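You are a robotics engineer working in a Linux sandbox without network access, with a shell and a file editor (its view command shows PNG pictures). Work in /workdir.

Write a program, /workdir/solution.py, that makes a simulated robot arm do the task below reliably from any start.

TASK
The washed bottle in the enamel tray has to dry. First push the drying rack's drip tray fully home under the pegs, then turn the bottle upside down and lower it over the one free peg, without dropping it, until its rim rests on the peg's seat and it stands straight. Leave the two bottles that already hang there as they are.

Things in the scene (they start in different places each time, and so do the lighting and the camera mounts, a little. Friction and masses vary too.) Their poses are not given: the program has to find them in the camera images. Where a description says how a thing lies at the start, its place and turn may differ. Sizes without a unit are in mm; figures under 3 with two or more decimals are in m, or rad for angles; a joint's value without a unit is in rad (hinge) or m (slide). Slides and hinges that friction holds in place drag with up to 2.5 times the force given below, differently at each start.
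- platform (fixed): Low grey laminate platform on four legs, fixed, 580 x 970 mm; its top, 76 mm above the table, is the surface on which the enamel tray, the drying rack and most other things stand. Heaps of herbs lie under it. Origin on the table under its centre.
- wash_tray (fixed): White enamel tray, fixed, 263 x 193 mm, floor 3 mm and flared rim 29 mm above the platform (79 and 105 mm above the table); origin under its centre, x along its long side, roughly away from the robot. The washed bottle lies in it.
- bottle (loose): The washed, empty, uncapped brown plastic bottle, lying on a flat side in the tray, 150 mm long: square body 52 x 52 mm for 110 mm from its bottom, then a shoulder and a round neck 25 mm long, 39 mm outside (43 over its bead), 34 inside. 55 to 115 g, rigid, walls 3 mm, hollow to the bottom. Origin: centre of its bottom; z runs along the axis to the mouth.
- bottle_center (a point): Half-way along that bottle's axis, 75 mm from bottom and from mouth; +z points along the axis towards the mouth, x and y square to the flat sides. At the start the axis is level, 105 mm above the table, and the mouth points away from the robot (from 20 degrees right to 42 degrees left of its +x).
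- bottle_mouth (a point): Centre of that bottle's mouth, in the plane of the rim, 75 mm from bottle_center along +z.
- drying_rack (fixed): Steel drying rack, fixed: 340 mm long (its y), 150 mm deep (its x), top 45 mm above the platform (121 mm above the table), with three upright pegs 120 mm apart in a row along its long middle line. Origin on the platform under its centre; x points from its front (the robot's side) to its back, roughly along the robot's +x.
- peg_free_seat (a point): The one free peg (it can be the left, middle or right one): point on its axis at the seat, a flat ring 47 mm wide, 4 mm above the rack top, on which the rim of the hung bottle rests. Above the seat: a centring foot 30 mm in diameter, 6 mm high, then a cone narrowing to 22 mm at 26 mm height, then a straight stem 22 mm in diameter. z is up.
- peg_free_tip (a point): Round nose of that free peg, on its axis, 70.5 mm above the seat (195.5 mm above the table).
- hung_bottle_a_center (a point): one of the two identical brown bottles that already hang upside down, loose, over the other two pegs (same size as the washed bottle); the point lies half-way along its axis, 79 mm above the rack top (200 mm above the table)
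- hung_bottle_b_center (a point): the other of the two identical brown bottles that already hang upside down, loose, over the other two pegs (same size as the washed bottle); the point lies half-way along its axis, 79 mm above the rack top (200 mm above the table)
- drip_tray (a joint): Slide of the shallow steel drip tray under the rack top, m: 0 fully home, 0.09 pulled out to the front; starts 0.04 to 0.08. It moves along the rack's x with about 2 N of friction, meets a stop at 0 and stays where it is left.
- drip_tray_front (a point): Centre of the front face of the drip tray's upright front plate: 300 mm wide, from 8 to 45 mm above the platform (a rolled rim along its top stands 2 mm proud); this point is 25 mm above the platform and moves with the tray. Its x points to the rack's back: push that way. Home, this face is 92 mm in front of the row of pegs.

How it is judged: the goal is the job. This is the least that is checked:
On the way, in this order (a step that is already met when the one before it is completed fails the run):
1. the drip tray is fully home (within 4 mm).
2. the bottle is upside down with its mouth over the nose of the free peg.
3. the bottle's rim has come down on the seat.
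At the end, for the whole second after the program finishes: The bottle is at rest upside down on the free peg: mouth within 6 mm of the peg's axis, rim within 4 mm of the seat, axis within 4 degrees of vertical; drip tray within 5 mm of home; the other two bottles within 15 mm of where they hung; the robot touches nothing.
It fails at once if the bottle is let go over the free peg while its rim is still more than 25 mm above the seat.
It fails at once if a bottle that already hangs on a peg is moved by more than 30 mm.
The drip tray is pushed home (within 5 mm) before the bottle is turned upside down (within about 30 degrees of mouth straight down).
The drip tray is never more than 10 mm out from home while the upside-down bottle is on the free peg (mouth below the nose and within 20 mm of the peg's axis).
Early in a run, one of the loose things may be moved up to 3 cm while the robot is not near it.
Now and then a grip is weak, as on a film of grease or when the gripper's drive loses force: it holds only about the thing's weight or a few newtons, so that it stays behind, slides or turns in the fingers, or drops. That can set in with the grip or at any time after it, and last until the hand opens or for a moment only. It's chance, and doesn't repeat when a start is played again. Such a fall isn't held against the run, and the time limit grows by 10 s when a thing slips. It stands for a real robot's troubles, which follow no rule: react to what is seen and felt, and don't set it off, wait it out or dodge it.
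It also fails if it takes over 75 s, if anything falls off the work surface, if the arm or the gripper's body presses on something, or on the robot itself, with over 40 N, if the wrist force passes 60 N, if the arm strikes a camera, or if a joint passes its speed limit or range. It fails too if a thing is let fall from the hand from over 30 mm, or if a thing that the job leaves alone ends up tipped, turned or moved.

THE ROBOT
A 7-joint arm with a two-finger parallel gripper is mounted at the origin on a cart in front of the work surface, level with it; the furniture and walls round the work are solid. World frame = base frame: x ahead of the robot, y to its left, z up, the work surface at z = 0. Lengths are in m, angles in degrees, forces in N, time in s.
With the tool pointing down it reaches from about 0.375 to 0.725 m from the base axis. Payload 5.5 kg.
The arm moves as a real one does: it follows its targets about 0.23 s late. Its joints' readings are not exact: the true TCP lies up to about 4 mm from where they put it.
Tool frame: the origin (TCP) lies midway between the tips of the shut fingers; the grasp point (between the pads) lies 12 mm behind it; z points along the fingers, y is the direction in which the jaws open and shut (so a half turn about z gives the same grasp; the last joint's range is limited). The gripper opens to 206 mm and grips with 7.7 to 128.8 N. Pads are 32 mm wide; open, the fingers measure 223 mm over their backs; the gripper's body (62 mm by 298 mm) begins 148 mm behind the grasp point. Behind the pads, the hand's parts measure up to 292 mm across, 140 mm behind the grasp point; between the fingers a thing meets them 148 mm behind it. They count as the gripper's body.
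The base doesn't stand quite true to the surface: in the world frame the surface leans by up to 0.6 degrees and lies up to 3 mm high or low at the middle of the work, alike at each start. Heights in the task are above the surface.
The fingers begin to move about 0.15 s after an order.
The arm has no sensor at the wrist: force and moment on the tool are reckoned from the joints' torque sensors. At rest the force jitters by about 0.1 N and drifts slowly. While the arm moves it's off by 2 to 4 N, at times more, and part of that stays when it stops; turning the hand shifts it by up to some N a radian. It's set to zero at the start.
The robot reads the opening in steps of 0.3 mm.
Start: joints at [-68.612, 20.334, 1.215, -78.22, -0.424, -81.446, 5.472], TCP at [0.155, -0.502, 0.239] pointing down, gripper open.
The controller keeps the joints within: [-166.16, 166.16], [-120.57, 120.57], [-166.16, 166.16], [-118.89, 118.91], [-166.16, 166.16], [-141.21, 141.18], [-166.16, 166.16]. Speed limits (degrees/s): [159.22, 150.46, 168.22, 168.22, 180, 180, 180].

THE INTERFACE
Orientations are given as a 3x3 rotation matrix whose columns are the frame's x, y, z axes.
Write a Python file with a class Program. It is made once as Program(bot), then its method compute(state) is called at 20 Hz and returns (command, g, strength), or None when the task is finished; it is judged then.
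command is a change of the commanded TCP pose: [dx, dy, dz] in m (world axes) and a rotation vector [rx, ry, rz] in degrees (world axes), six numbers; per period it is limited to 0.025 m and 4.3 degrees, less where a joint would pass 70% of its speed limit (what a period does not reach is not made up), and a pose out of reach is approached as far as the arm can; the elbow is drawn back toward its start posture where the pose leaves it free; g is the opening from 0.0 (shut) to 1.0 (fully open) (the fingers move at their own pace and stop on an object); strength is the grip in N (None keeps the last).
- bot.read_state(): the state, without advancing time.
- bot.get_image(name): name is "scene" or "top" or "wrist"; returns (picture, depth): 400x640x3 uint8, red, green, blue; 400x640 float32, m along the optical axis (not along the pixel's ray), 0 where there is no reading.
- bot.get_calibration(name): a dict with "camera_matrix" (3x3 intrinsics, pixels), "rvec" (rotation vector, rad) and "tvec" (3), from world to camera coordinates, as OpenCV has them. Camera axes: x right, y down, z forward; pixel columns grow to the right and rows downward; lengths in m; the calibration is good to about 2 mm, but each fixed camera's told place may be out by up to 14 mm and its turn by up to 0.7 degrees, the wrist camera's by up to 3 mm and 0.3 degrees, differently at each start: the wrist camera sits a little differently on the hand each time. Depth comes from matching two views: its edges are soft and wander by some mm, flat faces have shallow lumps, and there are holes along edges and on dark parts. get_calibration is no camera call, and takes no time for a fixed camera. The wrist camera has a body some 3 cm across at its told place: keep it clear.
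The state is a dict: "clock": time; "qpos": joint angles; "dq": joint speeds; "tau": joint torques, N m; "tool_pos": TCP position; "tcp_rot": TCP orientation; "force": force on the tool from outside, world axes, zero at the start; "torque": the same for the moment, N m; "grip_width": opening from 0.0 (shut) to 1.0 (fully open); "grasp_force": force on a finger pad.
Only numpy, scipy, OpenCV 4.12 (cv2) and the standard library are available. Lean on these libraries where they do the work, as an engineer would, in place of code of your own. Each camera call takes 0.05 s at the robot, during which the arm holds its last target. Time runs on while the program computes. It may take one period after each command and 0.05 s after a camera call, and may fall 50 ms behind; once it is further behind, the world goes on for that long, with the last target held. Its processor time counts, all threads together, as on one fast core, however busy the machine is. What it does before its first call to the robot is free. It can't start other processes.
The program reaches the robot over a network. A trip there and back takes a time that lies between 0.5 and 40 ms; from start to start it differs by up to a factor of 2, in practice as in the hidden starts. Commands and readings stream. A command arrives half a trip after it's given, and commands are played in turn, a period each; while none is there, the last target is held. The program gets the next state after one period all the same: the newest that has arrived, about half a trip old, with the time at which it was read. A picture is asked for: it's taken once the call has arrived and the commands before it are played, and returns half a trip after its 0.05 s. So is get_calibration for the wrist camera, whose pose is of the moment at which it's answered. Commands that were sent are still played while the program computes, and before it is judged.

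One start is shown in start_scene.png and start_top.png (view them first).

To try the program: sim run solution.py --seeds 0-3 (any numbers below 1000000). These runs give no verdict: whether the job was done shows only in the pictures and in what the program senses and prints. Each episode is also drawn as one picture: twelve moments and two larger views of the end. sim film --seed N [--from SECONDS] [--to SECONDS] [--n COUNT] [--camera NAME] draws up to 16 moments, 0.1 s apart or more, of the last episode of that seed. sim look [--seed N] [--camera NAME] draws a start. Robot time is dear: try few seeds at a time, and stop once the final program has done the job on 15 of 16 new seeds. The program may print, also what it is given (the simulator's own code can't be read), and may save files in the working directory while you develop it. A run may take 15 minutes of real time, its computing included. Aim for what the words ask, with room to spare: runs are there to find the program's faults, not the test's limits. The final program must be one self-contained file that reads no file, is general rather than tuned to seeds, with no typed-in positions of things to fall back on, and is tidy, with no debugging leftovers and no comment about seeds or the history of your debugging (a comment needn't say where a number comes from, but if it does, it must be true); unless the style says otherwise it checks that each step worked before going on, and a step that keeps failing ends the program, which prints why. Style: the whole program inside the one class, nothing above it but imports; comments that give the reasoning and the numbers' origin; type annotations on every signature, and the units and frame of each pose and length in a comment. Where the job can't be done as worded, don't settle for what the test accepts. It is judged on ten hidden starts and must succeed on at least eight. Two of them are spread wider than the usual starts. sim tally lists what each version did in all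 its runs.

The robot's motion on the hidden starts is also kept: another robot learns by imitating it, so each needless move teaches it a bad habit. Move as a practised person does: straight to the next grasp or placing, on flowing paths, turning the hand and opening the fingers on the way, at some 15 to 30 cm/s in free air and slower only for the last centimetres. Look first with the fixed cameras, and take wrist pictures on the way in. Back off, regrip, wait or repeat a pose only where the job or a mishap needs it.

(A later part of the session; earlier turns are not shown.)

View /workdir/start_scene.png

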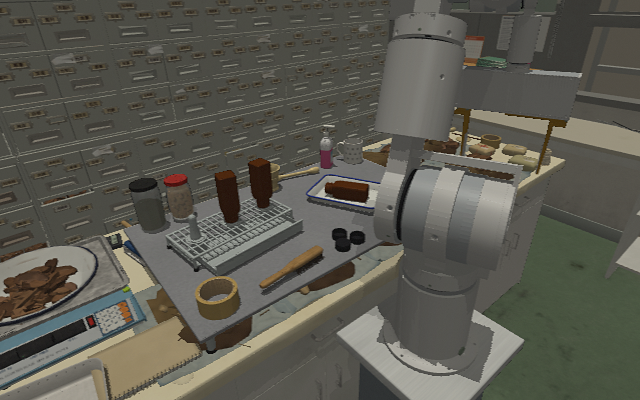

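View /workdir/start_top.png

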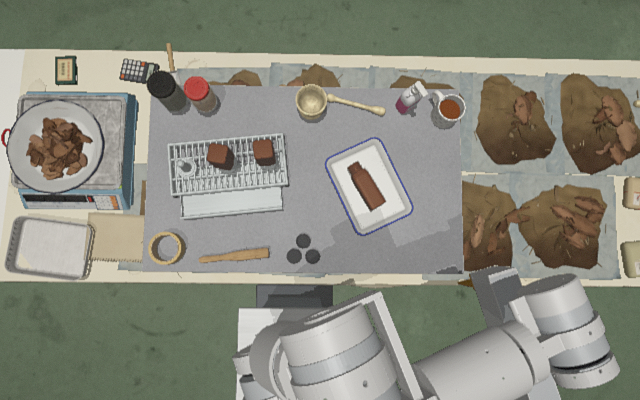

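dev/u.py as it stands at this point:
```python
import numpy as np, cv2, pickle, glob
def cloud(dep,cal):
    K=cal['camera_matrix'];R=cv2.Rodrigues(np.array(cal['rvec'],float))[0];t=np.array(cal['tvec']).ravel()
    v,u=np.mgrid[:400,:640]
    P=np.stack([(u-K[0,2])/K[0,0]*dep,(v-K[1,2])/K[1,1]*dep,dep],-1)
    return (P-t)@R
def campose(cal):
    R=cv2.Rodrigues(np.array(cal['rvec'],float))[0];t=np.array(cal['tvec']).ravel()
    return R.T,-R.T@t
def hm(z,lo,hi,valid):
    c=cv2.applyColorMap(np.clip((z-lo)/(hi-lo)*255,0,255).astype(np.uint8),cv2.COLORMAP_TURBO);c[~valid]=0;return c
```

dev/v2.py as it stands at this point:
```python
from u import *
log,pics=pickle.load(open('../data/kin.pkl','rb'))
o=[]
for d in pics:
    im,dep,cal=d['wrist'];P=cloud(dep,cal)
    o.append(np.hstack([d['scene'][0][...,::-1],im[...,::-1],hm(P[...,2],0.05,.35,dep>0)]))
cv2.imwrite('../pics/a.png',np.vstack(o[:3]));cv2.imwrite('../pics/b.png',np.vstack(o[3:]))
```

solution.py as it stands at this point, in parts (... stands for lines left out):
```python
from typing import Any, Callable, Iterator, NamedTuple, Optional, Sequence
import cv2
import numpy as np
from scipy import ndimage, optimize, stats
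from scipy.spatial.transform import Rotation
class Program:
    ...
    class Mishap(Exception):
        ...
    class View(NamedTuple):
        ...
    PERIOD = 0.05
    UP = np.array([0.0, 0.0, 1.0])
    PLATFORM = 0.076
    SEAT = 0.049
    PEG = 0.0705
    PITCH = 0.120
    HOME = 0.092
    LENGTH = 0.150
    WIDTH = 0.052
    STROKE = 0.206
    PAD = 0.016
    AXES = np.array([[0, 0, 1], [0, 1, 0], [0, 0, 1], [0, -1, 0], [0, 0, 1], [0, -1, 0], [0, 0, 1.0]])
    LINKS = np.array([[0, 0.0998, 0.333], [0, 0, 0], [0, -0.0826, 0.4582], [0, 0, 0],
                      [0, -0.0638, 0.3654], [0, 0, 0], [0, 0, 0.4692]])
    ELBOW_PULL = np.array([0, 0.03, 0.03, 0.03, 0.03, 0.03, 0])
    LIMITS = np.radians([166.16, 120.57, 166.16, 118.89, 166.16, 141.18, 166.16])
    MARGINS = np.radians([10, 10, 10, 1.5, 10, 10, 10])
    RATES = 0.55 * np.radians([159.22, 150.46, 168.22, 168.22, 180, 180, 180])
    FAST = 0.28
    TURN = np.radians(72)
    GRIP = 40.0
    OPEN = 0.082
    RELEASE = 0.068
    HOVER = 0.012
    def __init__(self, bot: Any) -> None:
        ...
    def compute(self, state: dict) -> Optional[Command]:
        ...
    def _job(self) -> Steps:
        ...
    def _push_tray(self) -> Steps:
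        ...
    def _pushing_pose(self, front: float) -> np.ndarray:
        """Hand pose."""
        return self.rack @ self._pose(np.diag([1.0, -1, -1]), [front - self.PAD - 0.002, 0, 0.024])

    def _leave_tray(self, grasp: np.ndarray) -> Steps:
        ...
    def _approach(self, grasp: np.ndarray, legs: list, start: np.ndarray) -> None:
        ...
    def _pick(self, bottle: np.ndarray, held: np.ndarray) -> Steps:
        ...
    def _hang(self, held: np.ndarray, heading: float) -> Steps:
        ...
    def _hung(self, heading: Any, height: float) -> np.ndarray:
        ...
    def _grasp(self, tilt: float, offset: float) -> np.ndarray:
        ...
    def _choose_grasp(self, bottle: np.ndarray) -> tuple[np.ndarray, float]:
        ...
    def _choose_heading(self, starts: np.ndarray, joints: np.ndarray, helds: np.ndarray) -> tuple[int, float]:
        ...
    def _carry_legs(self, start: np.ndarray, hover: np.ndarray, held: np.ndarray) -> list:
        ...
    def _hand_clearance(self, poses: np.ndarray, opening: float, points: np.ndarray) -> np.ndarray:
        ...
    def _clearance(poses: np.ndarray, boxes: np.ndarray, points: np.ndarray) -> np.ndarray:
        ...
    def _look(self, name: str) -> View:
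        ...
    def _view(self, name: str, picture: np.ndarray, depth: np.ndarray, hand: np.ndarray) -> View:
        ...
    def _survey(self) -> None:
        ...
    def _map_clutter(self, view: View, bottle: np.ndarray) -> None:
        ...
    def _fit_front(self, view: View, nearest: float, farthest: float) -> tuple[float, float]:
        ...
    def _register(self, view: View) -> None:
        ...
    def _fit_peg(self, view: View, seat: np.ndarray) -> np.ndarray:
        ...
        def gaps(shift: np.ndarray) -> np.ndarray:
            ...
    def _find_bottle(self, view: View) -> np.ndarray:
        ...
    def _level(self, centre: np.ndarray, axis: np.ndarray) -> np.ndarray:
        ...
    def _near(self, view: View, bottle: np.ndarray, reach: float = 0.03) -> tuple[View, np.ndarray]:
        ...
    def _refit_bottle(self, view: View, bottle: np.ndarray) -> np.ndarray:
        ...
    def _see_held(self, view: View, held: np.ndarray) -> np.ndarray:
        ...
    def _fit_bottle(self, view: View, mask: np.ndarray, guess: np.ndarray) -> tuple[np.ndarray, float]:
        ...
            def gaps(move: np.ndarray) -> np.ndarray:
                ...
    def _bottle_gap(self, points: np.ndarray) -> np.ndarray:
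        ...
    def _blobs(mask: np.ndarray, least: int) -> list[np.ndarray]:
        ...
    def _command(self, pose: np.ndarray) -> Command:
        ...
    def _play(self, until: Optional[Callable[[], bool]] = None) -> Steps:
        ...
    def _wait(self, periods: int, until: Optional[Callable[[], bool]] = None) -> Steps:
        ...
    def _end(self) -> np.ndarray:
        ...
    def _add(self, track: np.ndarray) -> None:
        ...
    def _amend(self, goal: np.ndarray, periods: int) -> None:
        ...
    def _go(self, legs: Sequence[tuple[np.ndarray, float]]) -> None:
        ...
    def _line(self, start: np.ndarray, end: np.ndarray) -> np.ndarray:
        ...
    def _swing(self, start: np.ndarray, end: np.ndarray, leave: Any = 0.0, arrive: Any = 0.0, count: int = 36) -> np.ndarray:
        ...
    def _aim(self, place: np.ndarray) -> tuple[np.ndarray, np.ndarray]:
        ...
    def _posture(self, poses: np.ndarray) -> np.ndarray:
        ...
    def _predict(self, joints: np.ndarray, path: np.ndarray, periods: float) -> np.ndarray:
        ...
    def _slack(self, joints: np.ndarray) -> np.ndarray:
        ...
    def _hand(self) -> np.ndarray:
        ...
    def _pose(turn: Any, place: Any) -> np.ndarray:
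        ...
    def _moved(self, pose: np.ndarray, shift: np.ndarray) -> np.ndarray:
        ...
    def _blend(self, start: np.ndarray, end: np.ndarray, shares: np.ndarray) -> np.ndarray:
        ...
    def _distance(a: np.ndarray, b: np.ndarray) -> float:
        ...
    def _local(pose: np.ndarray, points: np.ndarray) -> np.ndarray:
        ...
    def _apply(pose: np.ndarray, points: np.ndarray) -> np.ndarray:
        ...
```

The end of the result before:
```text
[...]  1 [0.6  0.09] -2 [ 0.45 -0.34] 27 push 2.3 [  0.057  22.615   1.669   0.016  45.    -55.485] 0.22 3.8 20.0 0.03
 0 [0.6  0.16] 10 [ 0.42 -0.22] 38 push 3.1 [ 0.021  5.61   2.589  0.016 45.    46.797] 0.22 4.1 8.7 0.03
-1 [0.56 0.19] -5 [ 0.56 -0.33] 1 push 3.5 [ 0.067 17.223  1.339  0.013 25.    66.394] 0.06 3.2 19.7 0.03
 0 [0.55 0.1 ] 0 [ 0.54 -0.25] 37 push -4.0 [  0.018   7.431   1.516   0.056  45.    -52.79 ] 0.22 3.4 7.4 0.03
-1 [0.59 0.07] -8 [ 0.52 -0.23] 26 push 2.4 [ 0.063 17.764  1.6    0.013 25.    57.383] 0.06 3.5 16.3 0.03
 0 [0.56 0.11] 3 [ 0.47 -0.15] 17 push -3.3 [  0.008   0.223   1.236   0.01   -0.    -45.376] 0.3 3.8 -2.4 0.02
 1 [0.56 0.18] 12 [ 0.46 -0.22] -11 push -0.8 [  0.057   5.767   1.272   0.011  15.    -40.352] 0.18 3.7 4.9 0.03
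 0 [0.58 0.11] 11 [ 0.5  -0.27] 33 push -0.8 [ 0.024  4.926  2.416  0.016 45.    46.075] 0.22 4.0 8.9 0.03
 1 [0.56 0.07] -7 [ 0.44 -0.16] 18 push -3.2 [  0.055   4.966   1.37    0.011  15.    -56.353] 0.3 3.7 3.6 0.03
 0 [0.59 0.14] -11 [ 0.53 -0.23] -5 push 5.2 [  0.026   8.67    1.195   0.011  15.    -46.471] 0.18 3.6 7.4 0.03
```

```bash
cd /workdir; python3 - <<'E'
s=open('solution.py').read()
s=s.replace('''        return self.rack @ self._pose(np.diag([1.0, -1, -1]), [front - self.PAD - 0.002, 0, 0.024])
''','''        for lean in np.radians(np.arange(0, 10)):
            turn = Rotation.from_euler("y", lean).as_matrix() * [1, -1, -1]
            pose = self.rack @ self._pose(turn, [front - self.PAD - 0.002 - 0.02 * lean, 0, 0.024])
            if self._posture(pose)[1] > 0.468:
                break
        return pose
''')
open('solution.py','w').write(s)
E
cat > dev/wrap.txt <<'E'


import pickle, time
_Base = Program
class Program(_Base):
    def __init__(s, bot):
        s.log=[]; s.shots=[]; s.name='/workdir/data/run_%d.pkl'%(time.time_ns()//1000%10**11); print(s.name)
        super().__init__(bot)
    def _view(s, name, picture, depth, hand):
        s.shots.append((name, picture, depth, hand, s.state, s.log[-1][0] if s.log else None))
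        return super()._view(name, picture, depth, hand)
    def compute(s, st):
        t=time.process_time()
        try: c=super().compute(st)
        except Exception:
            import traceback; traceback.print_exc(); print(traceback.format_exc()); c=None
        s.log.append((st, s.target.copy(), s.opening, time.process_time()-t))
        if c is None: pickle.dump(dict(log=s.log, shots=s.shots, mounts=s.mounts, seat=s.seat, rack=s.rack, cal={n:s.bot.get_calibration(n) for n in('top','wrist')}), open(s.name,'wb'))
        return c
np.set_printoptions(precision=4, suppress=True, linewidth=170)
E
cat > dev/go.sh <<'E'
#!/bin/bash
cd /workdir; cat solution.py dev/wrap.txt $2 > dev/dbg.py; sim run dev/dbg.py --seeds $1
E
chmod +x dev/go.sh; dev/go.sh 0
```

```text
seed 0: ran (19.42 s, 0.35 s of it while the program computed)
  peaks (forces smoothed over 0.04 s; joint_speed as a share of its limit): {'wrist_N': 35.56, 'joint_speed': 0.47}
  printed:
    /workdir/data/run_20830949385.pkl
    reg -0.14280488525245555 -0.15679876727315428 0.860478002007276 -0.0014436492919921856 1981
    peg 362 [0.0051 0.0041 0.003 ] 0.9807162534435262
    seat [0.5341 0.0531 0.1266] front (np.float64(-0.0881462847485034), np.float64(-0.005055050941509717)) [ 0.0025 -0.1151  0.052 ]
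    refit [ 0.011  -0.0041  0.0022] [0.6234 0.7817 0.0165] [0.6111 0.7915 0.    ] 0.9870466321243523
    grip 0.05205307392996108 39.752013087272644
    held 11.4083 [ 0.0003  0.0004 -0.0011] [-0.0549  0.0623 -0.1921] 0.984375
    held 12.9417 [-0.0003  0.     -0.0003] [-0.1655  0.1959 -0.3078] 0.984375
    held 14.3667 [0.0002 0.0016 0.    ] [ 1.3981  0.0492 -0.8022] 0.9685863874345549
    peg 341 [0.0016 0.0015 0.0006] 0.9239766081871345
    seat [0.5357 0.0545 0.1272]
    rim [ 0.0003 -0.0005  0.0029]
    end [0.0024 0.0026 0.    ] [ 0.0216  0.0181 -0.9996] 0.9766233766233766
seed 0 drawn, picture: /workdir/pics/film_8_0.png
1 run
```

View /workdir/pics/film_8_0.png

```bash
cd /workdir/dev; cat > tr.py <<'E'
from u import *
import sys
np.set_printoptions(precision=1,suppress=True,linewidth=170,floatmode='fixed')
d=pickle.load(open(glob.glob('../data/run_*%s.pkl'%sys.argv[1])[0],'rb'));a,b=map(float,sys.argv[2:4]);k=int(sys.argv[4]) if len(sys.argv)>4 else 1
pp=None
for i,(st,T,o,c) in enumerate(d['log']):
    if a<=st['clock']<=b and i%k==0:
        v=0 if pp is None else np.linalg.norm(st['tool_pos']-pp['tool_pos'])/max(st['clock']-pp['clock'],1e-3)
        print('%.2f'%st['clock'],st['tool_pos']*1e3,(T[:3,3]-st['tool_pos'])*1e3,'v%3d'%(v*1e3),st['force'],'w%.1f g%.1f c%d q4 %.1f'%(st['grip_width']*206,st['grasp_force'],c*1e3,st['qpos'][3]))
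    pp=st
E
cat > sh.py <<'E'
from u import *
import sys
d=pickle.load(open(glob.glob('../data/run_*%s.pkl'%sys.argv[1])[0],'rb'))
ims=[cv2.putText(s[1][...,::-1].copy(),'%d %.2f'%(i,s[4]['clock']),(5,390),0,.8,(0,255,255),2) for i,s in enumerate(d['shots'])]
if len(sys.argv)>2:ims=ims[int(sys.argv[2]):int(sys.argv[3])]
while len(ims)%3:ims.append(ims[0]*0)
cv2.imwrite('../pics/a.png',np.vstack([np.hstack(ims[i:i+3]) for i in range(0,len(ims),3)]))
E
python3 tr.py 385 0 20 2; python3 sh.py 385
```

View /workdir/pics/a.png

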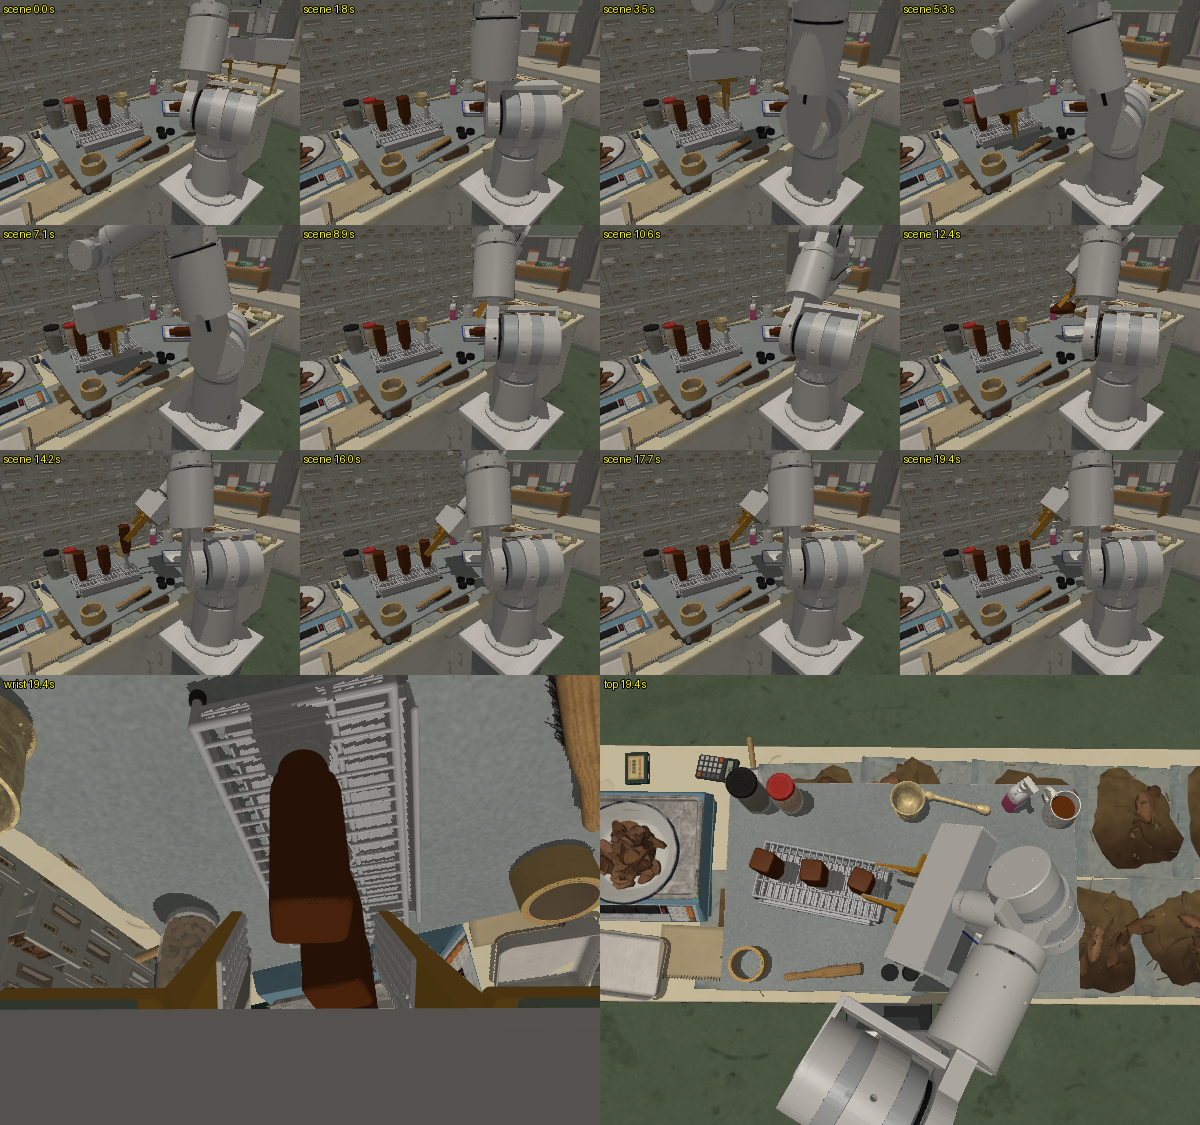

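```text
0.17 [ 154.5 -501.4  238.1] [0.0 0.1 0.1] v  0 [ 0.0 -0.0  0.0] w206.0 g0.0 c122 q4 -78.3
0.41 [ 154.5 -501.4  238.1] [0.7 2.1 1.5] v  0 [-0.1 -0.1  0.0] w206.0 g0.0 c0 q4 -78.3
0.51 [ 154.5 -501.4  238.1] [3.3 9.9 5.6] v  0 [-0.1 -0.1 -0.1] w204.1 g0.0 c0 q4 -78.3
0.61 [ 154.5 -501.4  238.3] [ 8.7 25.9 11.9] v  4 [-0.1 -0.5 -0.7] w184.2 g0.0 c0 q4 -78.3
0.71 [ 155.4 -499.0  240.9] [15.5 46.1 16.4] v 54 [-1.3 -1.7 -1.1] w159.4 g0.0 c0 q4 -78.3
0.81 [ 157.9 -488.7  245.8] [22.8 60.7 17.4] v137 [-1.1 -1.7 -0.7] w133.8 g0.0 c0 q4 -78.7
0.91 [ 162.8 -471.4  252.1] [31.2 66.3 15.9] v206 [-1.7 -1.4 -1.1] w108.2 g0.0 c0 q4 -79.5
1.01 [ 171.3 -449.9  258.7] [40.4 64.0 13.4] v249 [-1.2 -0.3 -0.8] w82.6 g0.0 c0 q4 -80.5
1.11 [ 183.2 -427.7  264.5] [50.0 58.3 11.1] v260 [-1.4  0.0 -1.5] w57.0 g0.0 c0 q4 -81.6
1.21 [ 197.8 -406.8  269.3] [58.0 53.4  9.0] v258 [-1.1  0.0 -0.3] w31.1 g0.0 c0 q4 -82.8
1.31 [ 215.6 -387.3  273.3] [62.3 50.9  7.0] v271 [-2.5 -0.1 -0.0] w7.1 g0.0 c0 q4 -84.1
1.41 [ 234.8 -367.0  276.7] [64.0 49.1  5.1] v282 [-2.0  1.8 -0.7] w0.8 g0.0 c0 q4 -85.4
1.51 [ 256.9 -349.3  279.2] [61.6 51.1  3.6] v285 [-1.2  0.1 -0.4] w0.5 g0.0 c0 q4 -86.7
1.61 [ 278.3 -331.1  281.1] [58.5 54.0  2.3] v277 [-1.2  0.1 -1.2] w0.5 g0.0 c0 q4 -87.9
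1.71 [ 298.5 -312.5  282.6] [55.4 57.6  1.3] v274 [-2.4 -0.6 -0.5] w0.5 g0.0 c0 q4 -89.1
1.81 [ 317.6 -292.7  283.6] [51.8 60.9  0.4] v275 [-1.7 -0.9 -0.5] w0.5 g0.0 c0 q4 -90.2
1.91 [ 335.6 -271.8  284.2] [47.9 64.1 -0.4] v275 [-2.0 -0.6 -1.2] w0.5 g0.0 c0 q4 -91.2
2.01 [ 352.2 -249.8  284.6] [43.8 67.1 -1.1] v275 [-3.5 -0.1 -1.2] w0.5 g0.0 c0 q4 -92.2
2.11 [ 367.4 -226.8  284.6] [39.5 69.8 -1.8] v274 [-2.7  0.1 -1.8] w0.5 g0.0 c0 q4 -93.1
2.21 [ 381.0 -203.1  284.5] [35.0 72.4 -2.6] v272 [-4.6  0.5 -0.7] w0.5 g0.0 c0 q4 -94.0
2.31 [ 393.0 -178.8  284.1] [30.5 74.9 -3.4] v271 [-2.4 -0.2 -0.3] w0.5 g0.0 c0 q4 -94.9
2.41 [ 403.5 -153.9  283.5] [25.8 77.3 -4.3] v270 [-3.9 -0.6 -1.3] w0.5 g0.0 c0 q4 -95.8
2.51 [ 412.4 -128.4  282.7] [21.0 79.4 -5.4] v269 [-3.5 -1.6 -1.3] w0.5 g0.0 c0 q4 -96.6
2.61 [ 419.7 -102.6  281.5] [15.9 81.3 -6.6] v268 [-3.3 -1.1 -0.9] w0.5 g0.0 c0 q4 -97.4
2.71 [425.4 -76.0 280.0] [10.7 82.5 -8.0] v276 [-3.9 -1.1 -1.8] w0.5 g0.0 c0 q4 -98.2
2.81 [429.4 -48.6 278.1] [ 5.5 82.7 -9.8] v276 [-4.5 -1.7 -1.4] w0.5 g0.0 c0 q4 -99.1
2.91 [431.7 -21.2 275.6] [  0.3  82.6 -12.0] v276 [-3.4 -1.6 -0.8] w0.5 g0.0 c0 q4 -99.9
3.01 [432.3   6.3 272.6] [ -4.8  81.9 -15.1] v276 [-5.4 -1.4 -1.5] w0.5 g0.0 c0 q4 -100.7
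3.11 [431.1  33.6 268.7] [ -9.7  80.5 -19.4] v276 [-4.2 -1.2 -1.2] w0.5 g0.0 c0 q4 -101.6
3.21 [428.2  60.6 263.8] [-14.1  77.8 -25.4] v275 [-5.0 -1.9 -0.7] w0.5 g0.0 c0 q4 -102.5
3.39 [419.1 108.4 252.6] [-14.1  51.6 -29.1] v271 [-6.1 -0.0 -0.6] w0.5 g0.0 c0 q4 -104.3
3.49 [413.3 127.4 246.2] [-18.7  50.0 -42.1] v190 [-7.3 -0.5 -0.0] w0.5 g0.0 c0 q4 -105.0
3.59 [408.3 144.1 237.9] [-23.1  45.0 -56.6] v201 [-5.2 -1.4  0.1] w0.5 g0.0 c0 q4 -105.8
3.69 [401.2 160.9 224.3] [-22.5  34.6 -65.8] v237 [-6.0 -1.5  0.4] w0.5 g0.0 c0 q4 -106.8
3.79 [392.0 175.9 205.4] [-15.9  21.8 -66.9] v262 [-6.2 -1.8  0.4] w0.5 g0.0 c0 q4 -108.1
3.89 [383.5 187.2 183.9] [ -7.6  11.0 -61.7] v254 [-5.8 -1.5  0.1] w0.5 g0.0 c0 q4 -109.4
3.99 [377.1 195.8 162.5] [ -1.3   2.4 -52.6] v230 [-7.3 -0.1  0.6] w0.5 g0.0 c0 q4 -110.6
4.09 [373.9 199.5 143.4] [  2.0  -1.3 -41.2] v187 [-6.2 -0.3 -0.9] w0.5 g0.0 c2 q4 -111.7
4.19 [372.4 200.1 127.6] [  4.4  -2.1 -28.5] v149 [-6.3 -1.1 -1.2] w0.5 g0.0 c0 q4 -112.7
4.29 [372.0 199.9 115.7] [  8.1  -2.5 -17.1] v109 [-6.1 -1.7 -1.3] w0.5 g0.0 c0 q4 -113.4
4.39 [373.8 199.1 107.6] [12.9 -2.8 -9.1] v 73 [-7.5 -1.9 -2.0] w0.5 g0.0 c0 q4 -113.7
4.49 [375.0 196.9 102.3] [20.6 -2.2 -3.8] v 57 [-6.3 -1.9 -0.3] w0.5 g0.0 c0 q4 -113.7
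4.59 [378.4 194.9  99.6] [27.0 -2.0 -1.1] v 53 [-7.9 -2.2 -0.6] w0.5 g0.0 c0 q4 -113.2
4.69 [387.7 195.2  99.5] [27.5 -4.0 -1.0] v105 [-7.6 -1.5 -0.4] w0.5 g0.0 c0 q4 -112.0
4.79 [399.1 195.7  99.8] [25.2 -6.1 -1.2] v109 [-12.6  -5.1   0.1] w0.5 g1.7 c0 q4 -110.6
4.89 [408.0 194.2  99.4] [23.5 -5.9 -0.8] v 87 [-10.7  -1.6   2.3] w0.5 g1.7 c0 q4 -109.2
4.99 [416.3 192.7  99.1] [19.7 -5.3 -0.5] v 83 [-11.1  -3.0   2.0] w0.5 g1.8 c0 q4 -107.8
5.09 [424.1 191.3  98.9] [14.3 -4.3 -0.4] v 77 [-10.6  -3.2   2.3] w0.5 g1.7 c0 q4 -106.6
5.19 [431.1 189.8  99.0] [ 8.9 -3.0 -0.4] v 69 [-10.6  -0.3   2.7] w0.5 g1.7 c0 q4 -105.5
5.29 [436.6 187.5  99.1] [ 4.9 -1.0 -0.6] v 55 [-8.9  2.3 -0.5] w0.5 g1.6 c0 q4 -104.8
5.39 [439.8 184.4  99.2] [ 3.2  1.8 -0.6] v 38 [-8.4  2.0 -0.4] w0.5 g1.5 c0 q4 -104.3
5.49 [441.0 183.9  99.1] [ 3.4  2.1 -0.6] v  9 [-9.2  0.0  0.8] w0.5 g1.5 c0 q4 -103.9
5.59 [441.9 183.9  99.1] [ 4.0  1.8 -0.6] v  8 [-10.3  -3.2   1.0] w0.5 g1.5 c0 q4 -103.5
5.69 [443.0 184.1  99.0] [ 4.4  1.4 -0.5] v 12 [-10.5  -4.7  -0.0] w0.5 g1.5 c0 q4 -103.1
5.79 [444.3 184.5  98.9] [ 4.5  0.7 -0.3] v 14 [-10.1  -4.4  -0.4] w0.5 g1.5 c0 q4 -102.8
5.89 [445.9 184.7  98.9] [ 4.5  0.2 -0.3] v 15 [-9.8 -4.3 -0.8] w0.5 g1.5 c0 q4 -102.4
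5.99 [447.4 184.7  98.9] [ 4.4 -0.1 -0.3] v 15 [-10.0  -4.2  -0.9] w0.5 g1.5 c0 q4 -102.1
6.09 [448.9 184.6  98.9] [ 4.4 -0.2 -0.3] v 15 [-10.1  -3.6  -2.0] w0.5 g1.5 c0 q4 -101.7
6.19 [449.4 184.4  98.8] [ 5.3 -0.3 -0.2] v  2 [-16.8  -1.9   3.7] w0.5 g5.1 c0 q4 -101.4
6.37 [449.6 184.3  98.6] [ 4.8 -0.1  0.1] v  1 [-29.5   1.4  15.7] w0.5 g11.8 c0 q4 -100.9
6.47 [449.7 184.3  98.5] [2.6 0.2 1.2] v  0 [-33.9   1.9  20.9] w0.5 g13.9 c0 q4 -100.7
6.57 [449.6 184.3  98.5] [-2.4  1.1  4.4] v  0 [-33.2   1.5  19.4] w0.5 g13.6 c0 q4 -100.6
6.67 [449.4 184.3  98.8] [-8.6  2.3 12.6] v  4 [-19.3   2.8   6.7] w0.5 g6.9 c0 q4 -100.5
6.77 [448.8 184.3  99.3] [-13.2   3.1  28.3] v  9 [-6.1 -1.7 -2.4] w0.5 g0.0 c0 q4 -100.5
6.87 [447.0 185.7 103.6] [-13.7   0.8  47.0] v 69 [-5.4  0.1 -3.0] w0.5 g0.0 c0 q4 -100.5
6.97 [439.2 185.4 114.1] [-7.0 -3.9 62.1] v147 [-7.0 -1.9 -2.7] w0.5 g0.0 c0 q4 -100.5
7.07 [433.4 185.0 131.2] [ -2.4 -15.3  68.1] v191 [-7.7 -1.0 -2.6] w0.5 g0.0 c0 q4 -99.8
7.17 [431.8 184.7 153.4] [ -1.0 -33.4  64.3] v231 [-5.7 -0.5 -0.8] w0.5 g0.0 c64 q4 -98.3
7.35 [431.8 174.8 193.7] [  1.2 -46.5  37.4] v207 [-6.1 -2.3  0.9] w0.5 g0.0 c0 q4 -95.3
7.45 [430.9 165.0 207.0] [  6.5 -62.1  33.6] v160 [-5.7 -1.2 -1.9] w2.2 g0.0 c0 q4 -94.2
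7.55 [429.5 150.3 218.5] [ 12.9 -74.0  28.7] v200 [-7.1  1.3 -0.8] w22.1 g0.0 c0 q4 -93.1
7.65 [432.6 129.5 230.0] [ 13.6 -80.3  21.6] v251 [-6.4 -0.9  0.1] w47.1 g0.0 c0 q4 -91.5
7.75 [437.8 104.9 240.5] [ 10.5 -83.4  14.0] v278 [-5.9 -1.6  0.0] w72.5 g0.0 c0 q4 -89.8
7.85 [442.8  78.5 249.3] [  6.0 -84.9   7.0] v281 [-5.7 -2.0  1.2] w80.9 g0.0 c0 q4 -88.2
7.95 [446.4  51.4 254.4] [  1.1 -85.6   2.6] v278 [-7.6 -2.2  0.8] w81.8 g0.0 c0 q4 -86.6
8.05 [448.4  23.8 257.2] [ -3.9 -85.8  -0.3] v277 [-5.7 -1.7  0.2] w82.0 g0.0 c0 q4 -85.2
8.15 [448.9  -3.9 258.8] [ -9.1 -85.5  -2.9] v278 [-6.7 -3.1  0.2] w82.0 g0.0 c0 q4 -83.8
8.25 [447.8 -31.8 259.6] [-14.3 -84.8  -5.4] v278 [-7.3 -3.8  0.6] w82.0 g0.0 c0 q4 -82.6
8.35 [445.0 -59.5 259.5] [-19.6 -83.7  -7.9] v278 [-6.5 -4.0 -0.3] w82.0 g0.0 c0 q4 -81.4
8.45 [440.5 -87.1 258.5] [-24.6 -82.0 -10.6] v281 [-6.2 -2.6  0.5] w82.0 g0.0 c0 q4 -80.3
8.55 [ 433.7 -115.6  256.7] [-27.9 -79.1 -13.7] v297 [-6.9 -2.6  0.1] w82.0 g0.0 c0 q4 -79.3
8.65 [ 425.0 -143.6  253.9] [-27.7 -76.6 -17.0] v290 [-7.1 -4.4  0.5] w82.0 g0.0 c0 q4 -78.3
8.75 [ 416.1 -169.7  250.1] [-24.0 -76.3 -20.9] v275 [-6.1 -3.3 -1.1] w82.0 g0.0 c0 q4 -77.5
8.85 [ 407.4 -195.3  245.0] [-16.7 -76.4 -25.3] v276 [-7.3 -4.0 -0.4] w82.0 g0.0 c0 q4 -76.6
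8.95 [ 400.3 -221.2  238.5] [ -7.9 -75.2 -31.0] v276 [-8.7 -5.9 -1.0] w82.0 g0.0 c51 q4 -75.9
9.12 [ 392.1 -262.7  224.7] [  6.3 -55.0 -32.7] v221 [-7.7 -6.5 -2.5] w82.0 g0.0 c0 q4 -74.7
9.22 [ 390.2 -278.8  217.9] [ 18.2 -52.9 -44.8] v174 [-9.0 -4.7 -0.8] w82.0 g0.0 c0 q4 -74.4
9.32 [ 394.0 -296.6  208.0] [ 26.3 -39.4 -54.3] v218 [-6.9 -4.5 -1.4] w82.0 g0.0 c0 q4 -74.0
9.43 [ 400.3 -314.1  193.1] [ 30.7 -18.6 -55.9] v241 [-8.7 -7.1 -2.5] w82.0 g0.0 c0 q4 -73.7
9.53 [ 408.7 -326.3  175.0] [ 29.7   0.6 -50.0] v230 [-7.1 -7.1 -3.8] w82.0 g0.0 c0 q4 -73.6
9.62 [ 419.3 -332.6  157.7] [ 24.6  13.8 -41.9] v205 [-6.1 -7.5 -3.9] w82.0 g0.0 c0 q4 -73.7
9.72 [ 429.1 -331.8  142.9] [ 19.5  18.9 -34.7] v167 [-4.9 -8.1 -4.3] w82.0 g0.0 c0 q4 -74.3
9.82 [ 435.4 -327.7  130.8] [ 16.4  19.0 -27.9] v137 [-5.7 -7.0 -3.0] w82.0 g0.0 c0 q4 -75.3
9.93 [ 441.6 -321.5  120.4] [ 11.8  15.0 -20.1] v135 [-5.8 -7.4 -2.2] w82.0 g0.0 c0 q4 -76.6
10.03 [ 446.9 -314.3  112.1] [  6.9   8.3 -12.5] v115 [-6.9 -6.0 -4.9] w82.0 g0.0 c0 q4 -77.8
10.12 [ 450.5 -309.4  106.3] [ 3.4  3.4 -6.7] v 72 [-4.8 -4.4 -3.6] w82.0 g0.0 c0 q4 -78.5
10.22 [ 452.9 -307.4  103.2] [ 0.9  1.4 -3.7] v 36 [-5.5 -6.6 -4.2] w82.0 g0.0 c0 q4 -78.9
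10.32 [ 455.2 -306.1  102.1] [-1.3  0.2 -2.6] v 26 [-5.6 -6.8 -3.3] w82.0 g0.0 c0 q4 -79.1
10.43 [ 457.1 -304.7  101.8] [-3.2 -1.3 -2.3] v 22 [-5.2 -6.2 -3.3] w82.0 g0.0 c0 q4 -79.3
10.53 [ 456.6 -304.3  100.9] [-2.7 -1.6 -1.3] v 15 [-5.9 -5.9 -3.9] w71.7 g0.0 c0 q4 -79.4
10.62 [ 455.5 -304.9  100.2] [-1.7 -1.1 -0.5] v 11 [-4.1 -5.4  3.5] w52.1 g39.8 c14 q4 -79.5
10.72 [ 455.3 -305.0  100.2] [-1.4 -1.0  0.9] v  2 [-3.3 -4.9  5.6] w52.1 g40.0 c0 q4 -79.6
10.82 [ 455.3 -305.0  100.2] [-1.4 -1.0  6.0] v  0 [-4.9 -6.6 11.2] w52.1 g40.0 c0 q4 -79.6
10.93 [ 455.3 -305.0  100.3] [-1.3 -0.5 17.1] v  0 [-3.0 -7.1  7.2] w52.1 g40.0 c0 q4 -79.7
11.03 [ 454.6 -305.6  100.8] [-0.2  2.2 34.1] v 16 [-5.4 -5.8 -5.4] w52.1 g40.0 c0 q4 -79.7
11.12 [ 454.5 -306.2  106.1] [ 1.3  8.8 50.8] v 74 [-5.8 -7.6 -7.2] w52.1 g40.0 c0 q4 -79.7
11.22 [ 452.7 -302.9  119.0] [ 5.5 16.2 60.8] v148 [-6.3 -6.2 -7.0] w52.1 g40.0 c0 q4 -79.7
11.32 [ 451.8 -300.9  136.6] [ 9.6 28.5 63.8] v188 [-7.3 -7.5 -7.4] w52.1 g40.0 c91 q4 -79.5
11.51 [ 456.3 -290.2  174.2] [ 8.5 33.6 43.3] v194 [-5.9 -5.1 -3.8] w52.1 g40.0 c0 q4 -79.3
11.61 [ 458.1 -283.0  188.1] [10.3 42.4 43.2] v155 [-7.2 -6.0 -4.4] w52.1 g40.0 c0 q4 -79.3
11.71 [ 460.8 -272.9  202.4] [11.1 48.1 40.6] v186 [-5.4 -6.0 -5.1] w52.1 g40.0 c0 q4 -79.3
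11.81 [ 464.7 -260.2  217.6] [10.7 51.0 35.7] v205 [-6.4 -5.4 -4.3] w52.1 g40.0 c0 q4 -79.4
11.91 [ 468.5 -245.0  231.2] [10.4 51.4 31.2] v207 [-5.6 -4.1 -3.2] w52.1 g40.0 c0 q4 -79.6
12.01 [ 472.0 -229.0  243.0] [10.3 51.0 27.8] v199 [-7.1 -4.7 -3.5] w52.1 g40.0 c0 q4 -79.9
12.11 [ 475.6 -213.2  253.3] [10.2 50.6 25.1] v190 [-6.3 -2.8 -1.2] w52.1 g40.0 c0 q4 -80.2
12.21 [ 479.1 -197.6  262.6] [10.0 50.3 22.8] v183 [-6.5 -2.9 -1.9] w52.1 g40.0 c0 q4 -80.5
12.31 [ 482.7 -182.0  270.9] [ 9.9 50.1 20.8] v179 [-6.2 -1.8 -1.3] w52.1 g40.0 c0 q4 -80.9
12.41 [ 486.2 -166.6  278.6] [ 9.8 49.9 19.1] v175 [-6.6 -2.1 -2.3] w52.1 g40.0 c0 q4 -81.2
12.51 [ 489.7 -151.1  285.6] [ 9.7 49.6 17.5] v172 [-4.9 -1.3 -0.2] w52.1 g40.0 c0 q4 -81.6
12.61 [ 493.1 -135.8  292.0] [ 9.6 49.4 16.0] v169 [-4.9 -1.5  0.0] w52.1 g40.0 c0 q4 -82.0
12.71 [ 496.3 -120.2  298.0] [ 9.8 48.8 14.4] v170 [-4.2 -1.1  1.1] w52.1 g40.0 c0 q4 -82.3
12.81 [ 498.9 -104.1  303.7] [10.5 47.8 12.6] v172 [-3.9 -0.7  1.1] w52.1 g40.0 c0 q4 -82.7
12.99 [503.5 -75.4 312.7] [ 9.2 33.9  7.0] v163 [-3.2 -0.5  1.9] w52.1 g40.0 c0 q4 -83.5
13.09 [505.8 -64.0 315.8] [10.5 37.5  6.4] v107 [-2.9 -0.3  2.4] w52.1 g40.0 c0 q4 -83.8
13.19 [508.4 -54.2 318.2] [11.3 42.6  5.9] v107 [-2.5 -1.8  3.1] w52.1 g40.0 c0 q4 -84.0
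13.29 [511.5 -42.0 320.7] [11.6 45.1  4.5] v135 [-2.1 -2.8  2.5] w52.1 g40.0 c0 q4 -84.5
13.39 [514.7 -27.8 323.0] [11.6 45.3  2.3] v150 [-1.7 -1.5  3.3] w52.1 g40.0 c0 q4 -85.0
13.49 [518.1 -13.1 324.7] [11.3 44.3 -1.6] v151 [-1.5 -1.1  3.3] w52.1 g40.0 c0 q4 -85.5
13.59 [521.4   1.4 325.6] [10.6 41.5 -7.9] v148 [ 0.9 -2.5  3.6] w52.1 g40.0 c0 q4 -86.0
13.69 [524.7  15.5 325.1] [  9.1  35.2 -15.7] v143 [ 1.3 -1.8  4.0] w52.1 g40.0 c0 q4 -86.5
13.79 [527.7  28.5 322.5] [  6.9  25.6 -22.2] v134 [ 1.2 -1.8  4.5] w52.1 g40.0 c0 q4 -87.1
13.89 [530.1  39.3 318.1] [  4.6  15.7 -25.7] v112 [ 1.6 -0.5  3.9] w52.1 g40.0 c0 q4 -87.6
13.99 [531.8  46.6 312.4] [  3.0   8.4 -25.5] v 89 [ 1.5 -1.0  4.5] w52.1 g40.0 c0 q4 -88.3
14.09 [532.7  50.1 304.8] [  2.0   4.9 -20.5] v 84 [ 1.5 -2.0  3.7] w52.1 g40.0 c0 q4 -89.0
14.19 [533.5  51.6 296.5] [  1.2   3.4 -13.0] v 82 [ 2.6 -3.1  3.4] w52.1 g40.0 c0 q4 -89.7
14.29 [533.7  52.6 289.9] [ 1.3  2.6 -6.4] v 60 [ 2.0 -2.6  2.4] w52.1 g40.0 c202 q4 -90.2
14.54 [534.7  52.5 284.7] [ 2.1  3.2 -1.4] v  5 [ 2.1 -3.6  3.3] w52.1 g40.0 c0 q4 -90.6
14.64 [534.8  53.2 284.3] [ 3.0  2.8 -3.1] v 12 [ 2.1 -4.3  3.2] w52.1 g40.0 c0 q4 -90.6
14.74 [536.0  55.2 283.0] [ 1.8  0.9 -6.5] v 31 [ 1.8 -3.5  2.1] w52.1 g40.0 c0 q4 -90.5
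14.84 [538.3  57.1 282.7] [ -0.5  -1.1 -12.5] v 25 [ 2.3 -2.9  3.2] w52.1 g40.0 c0 q4 -89.8
14.94 [539.5  57.3 280.3] [ -1.7  -1.2 -17.0] v 30 [ 3.6 -3.5  3.2] w52.1 g40.0 c0 q4 -89.4
15.04 [538.5  58.2 277.1] [ -0.7  -2.2 -20.9] v 35 [ 1.7 -2.8  4.0] w52.1 g40.0 c0 q4 -89.5
15.14 [538.6  57.9 271.3] [ -0.8  -1.9 -22.1] v 67 [ 1.4 -3.0  3.9] w52.1 g40.0 c0 q4 -90.0
15.24 [537.6  57.4 263.6] [  0.2  -1.3 -21.3] v 80 [ 2.6 -2.9  3.6] w52.1 g40.0 c0 q4 -90.8
15.34 [536.9  56.5 255.8] [  0.9  -0.5 -20.5] v 77 [ 2.4 -3.0  2.5] w52.1 g40.0 c0 q4 -91.5
15.44 [536.9  55.4 248.4] [  0.9   0.6 -20.2] v 73 [ 2.1 -3.1  2.5] w52.1 g40.0 c0 q4 -92.0
15.54 [536.8  54.6 241.1] [  0.9   1.4 -19.8] v 73 [ 2.1 -3.8  2.7] w52.1 g40.0 c0 q4 -92.6
15.64 [537.1  54.8 234.4] [  0.6   1.3 -19.1] v 65 [ 4.5 -2.5  2.3] w52.1 g40.0 c0 q4 -93.2
15.74 [537.4  55.2 227.8] [  0.4   0.8 -17.0] v 66 [ 3.7 -2.3  3.3] w52.1 g40.0 c0 q4 -93.8
15.84 [537.5  55.4 221.3] [  0.3   0.6 -13.3] v 63 [ 1.6 -2.6  2.9] w52.1 g40.0 c0 q4 -94.3
15.94 [537.5  55.6 215.8] [ 0.3  0.5 -9.6] v 52 [ 2.4 -1.2  2.5] w52.1 g40.0 c0 q4 -94.7
16.04 [537.6  55.6 211.7] [ 0.2  0.4 -7.0] v 37 [ 2.6 -2.4  2.9] w52.1 g40.0 c0 q4 -95.0
16.14 [537.8  55.6 209.0] [ 0.0  0.4 -5.8] v 24 [ 2.0 -2.1  2.9] w52.1 g40.0 c0 q4 -95.2
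16.24 [538.0  55.5 207.1] [-0.2  0.5 -5.4] v 17 [ 2.3 -2.2  3.6] w52.1 g40.0 c0 q4 -95.4
16.34 [538.1  55.5 205.4] [-0.3  0.5 -5.2] v 16 [ 1.5 -2.5  4.0] w52.1 g40.0 c0 q4 -95.5
16.44 [538.3  56.1 204.6] [-0.5 -0.0 -4.4] v 11 [-0.3 -4.4 19.1] w52.1 g40.0 c0 q4 -95.6
16.54 [538.9  56.7 204.5] [-1.1 -0.6 -4.3] v  8 [-2.2 -6.3 33.7] w52.1 g40.0 c0 q4 -95.7
16.64 [539.7  56.1 203.1] [-1.9 -0.1 -2.8] v 24 [ 2.5 -2.4  3.6] w61.6 g0.0 c0 q4 -95.8
16.74 [538.9  56.6 201.9] [-1.2 -0.8 -1.1] v 14 [ 1.7 -1.8  2.9] w67.3 g0.0 c0 q4 -95.9
16.84 [538.7  56.8 201.6] [-1.5 -2.2  3.0] v  1 [ 2.3 -2.0  2.9] w67.9 g0.0 c0 q4 -96.0
16.94 [538.3  56.4 201.2] [-2.2 -4.7 12.8] v 10 [ 2.6 -2.7  2.6] w67.9 g0.0 c0 q4 -96.0
17.04 [537.8  55.2 200.7] [-3.5 -8.3 28.6] v 16 [ 3.1 -2.4  3.4] w68.1 g0.0 c0 q4 -96.0
17.14 [535.0  54.4 203.7] [ -3.0 -13.2  43.9] v 62 [ 2.3 -1.7  1.1] w68.1 g0.0 c0 q4 -95.7
17.24 [533.7  51.6 215.2] [ -3.9 -16.3  51.3] v139 [ 1.8 -2.9  0.9] w68.1 g0.0 c0 q4 -94.8
17.34 [534.1  46.1 232.1] [ -6.4 -16.3  51.6] v185 [ 2.7 -3.4  1.8] w68.1 g0.0 c0 q4 -93.3
17.44 [533.1  40.3 250.1] [ -7.1 -14.5  46.4] v189 [ 1.9 -4.1  2.4] w68.1 g0.0 c0 q4 -91.7
17.54 [531.3  34.3 267.6] [ -6.1 -10.7  35.7] v183 [ 2.1 -2.6  1.7] w68.1 g0.0 c0 q4 -90.0
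17.64 [529.9  28.5 283.1] [-4.9 -5.5 22.2] v158 [ 2.1 -3.6  2.0] w68.1 g0.0 c0 q4 -88.4
17.74 [528.7  24.5 294.6] [-3.7 -1.6 10.9] v108 [ 1.0 -2.0  4.0] w68.1 g0.0 c0 q4 -87.2
17.84 [527.2  23.0 300.9] [-2.2 -0.1  4.6] v 53 [ 2.0 -1.6  3.7] w68.1 g0.0 c0 q4 -86.5
17.94 [525.8  23.0 303.3] [-0.8 -0.0  2.2] v 22 [ 3.0 -2.2  2.9] w68.1 g0.0 c61 q4 -86.3
```

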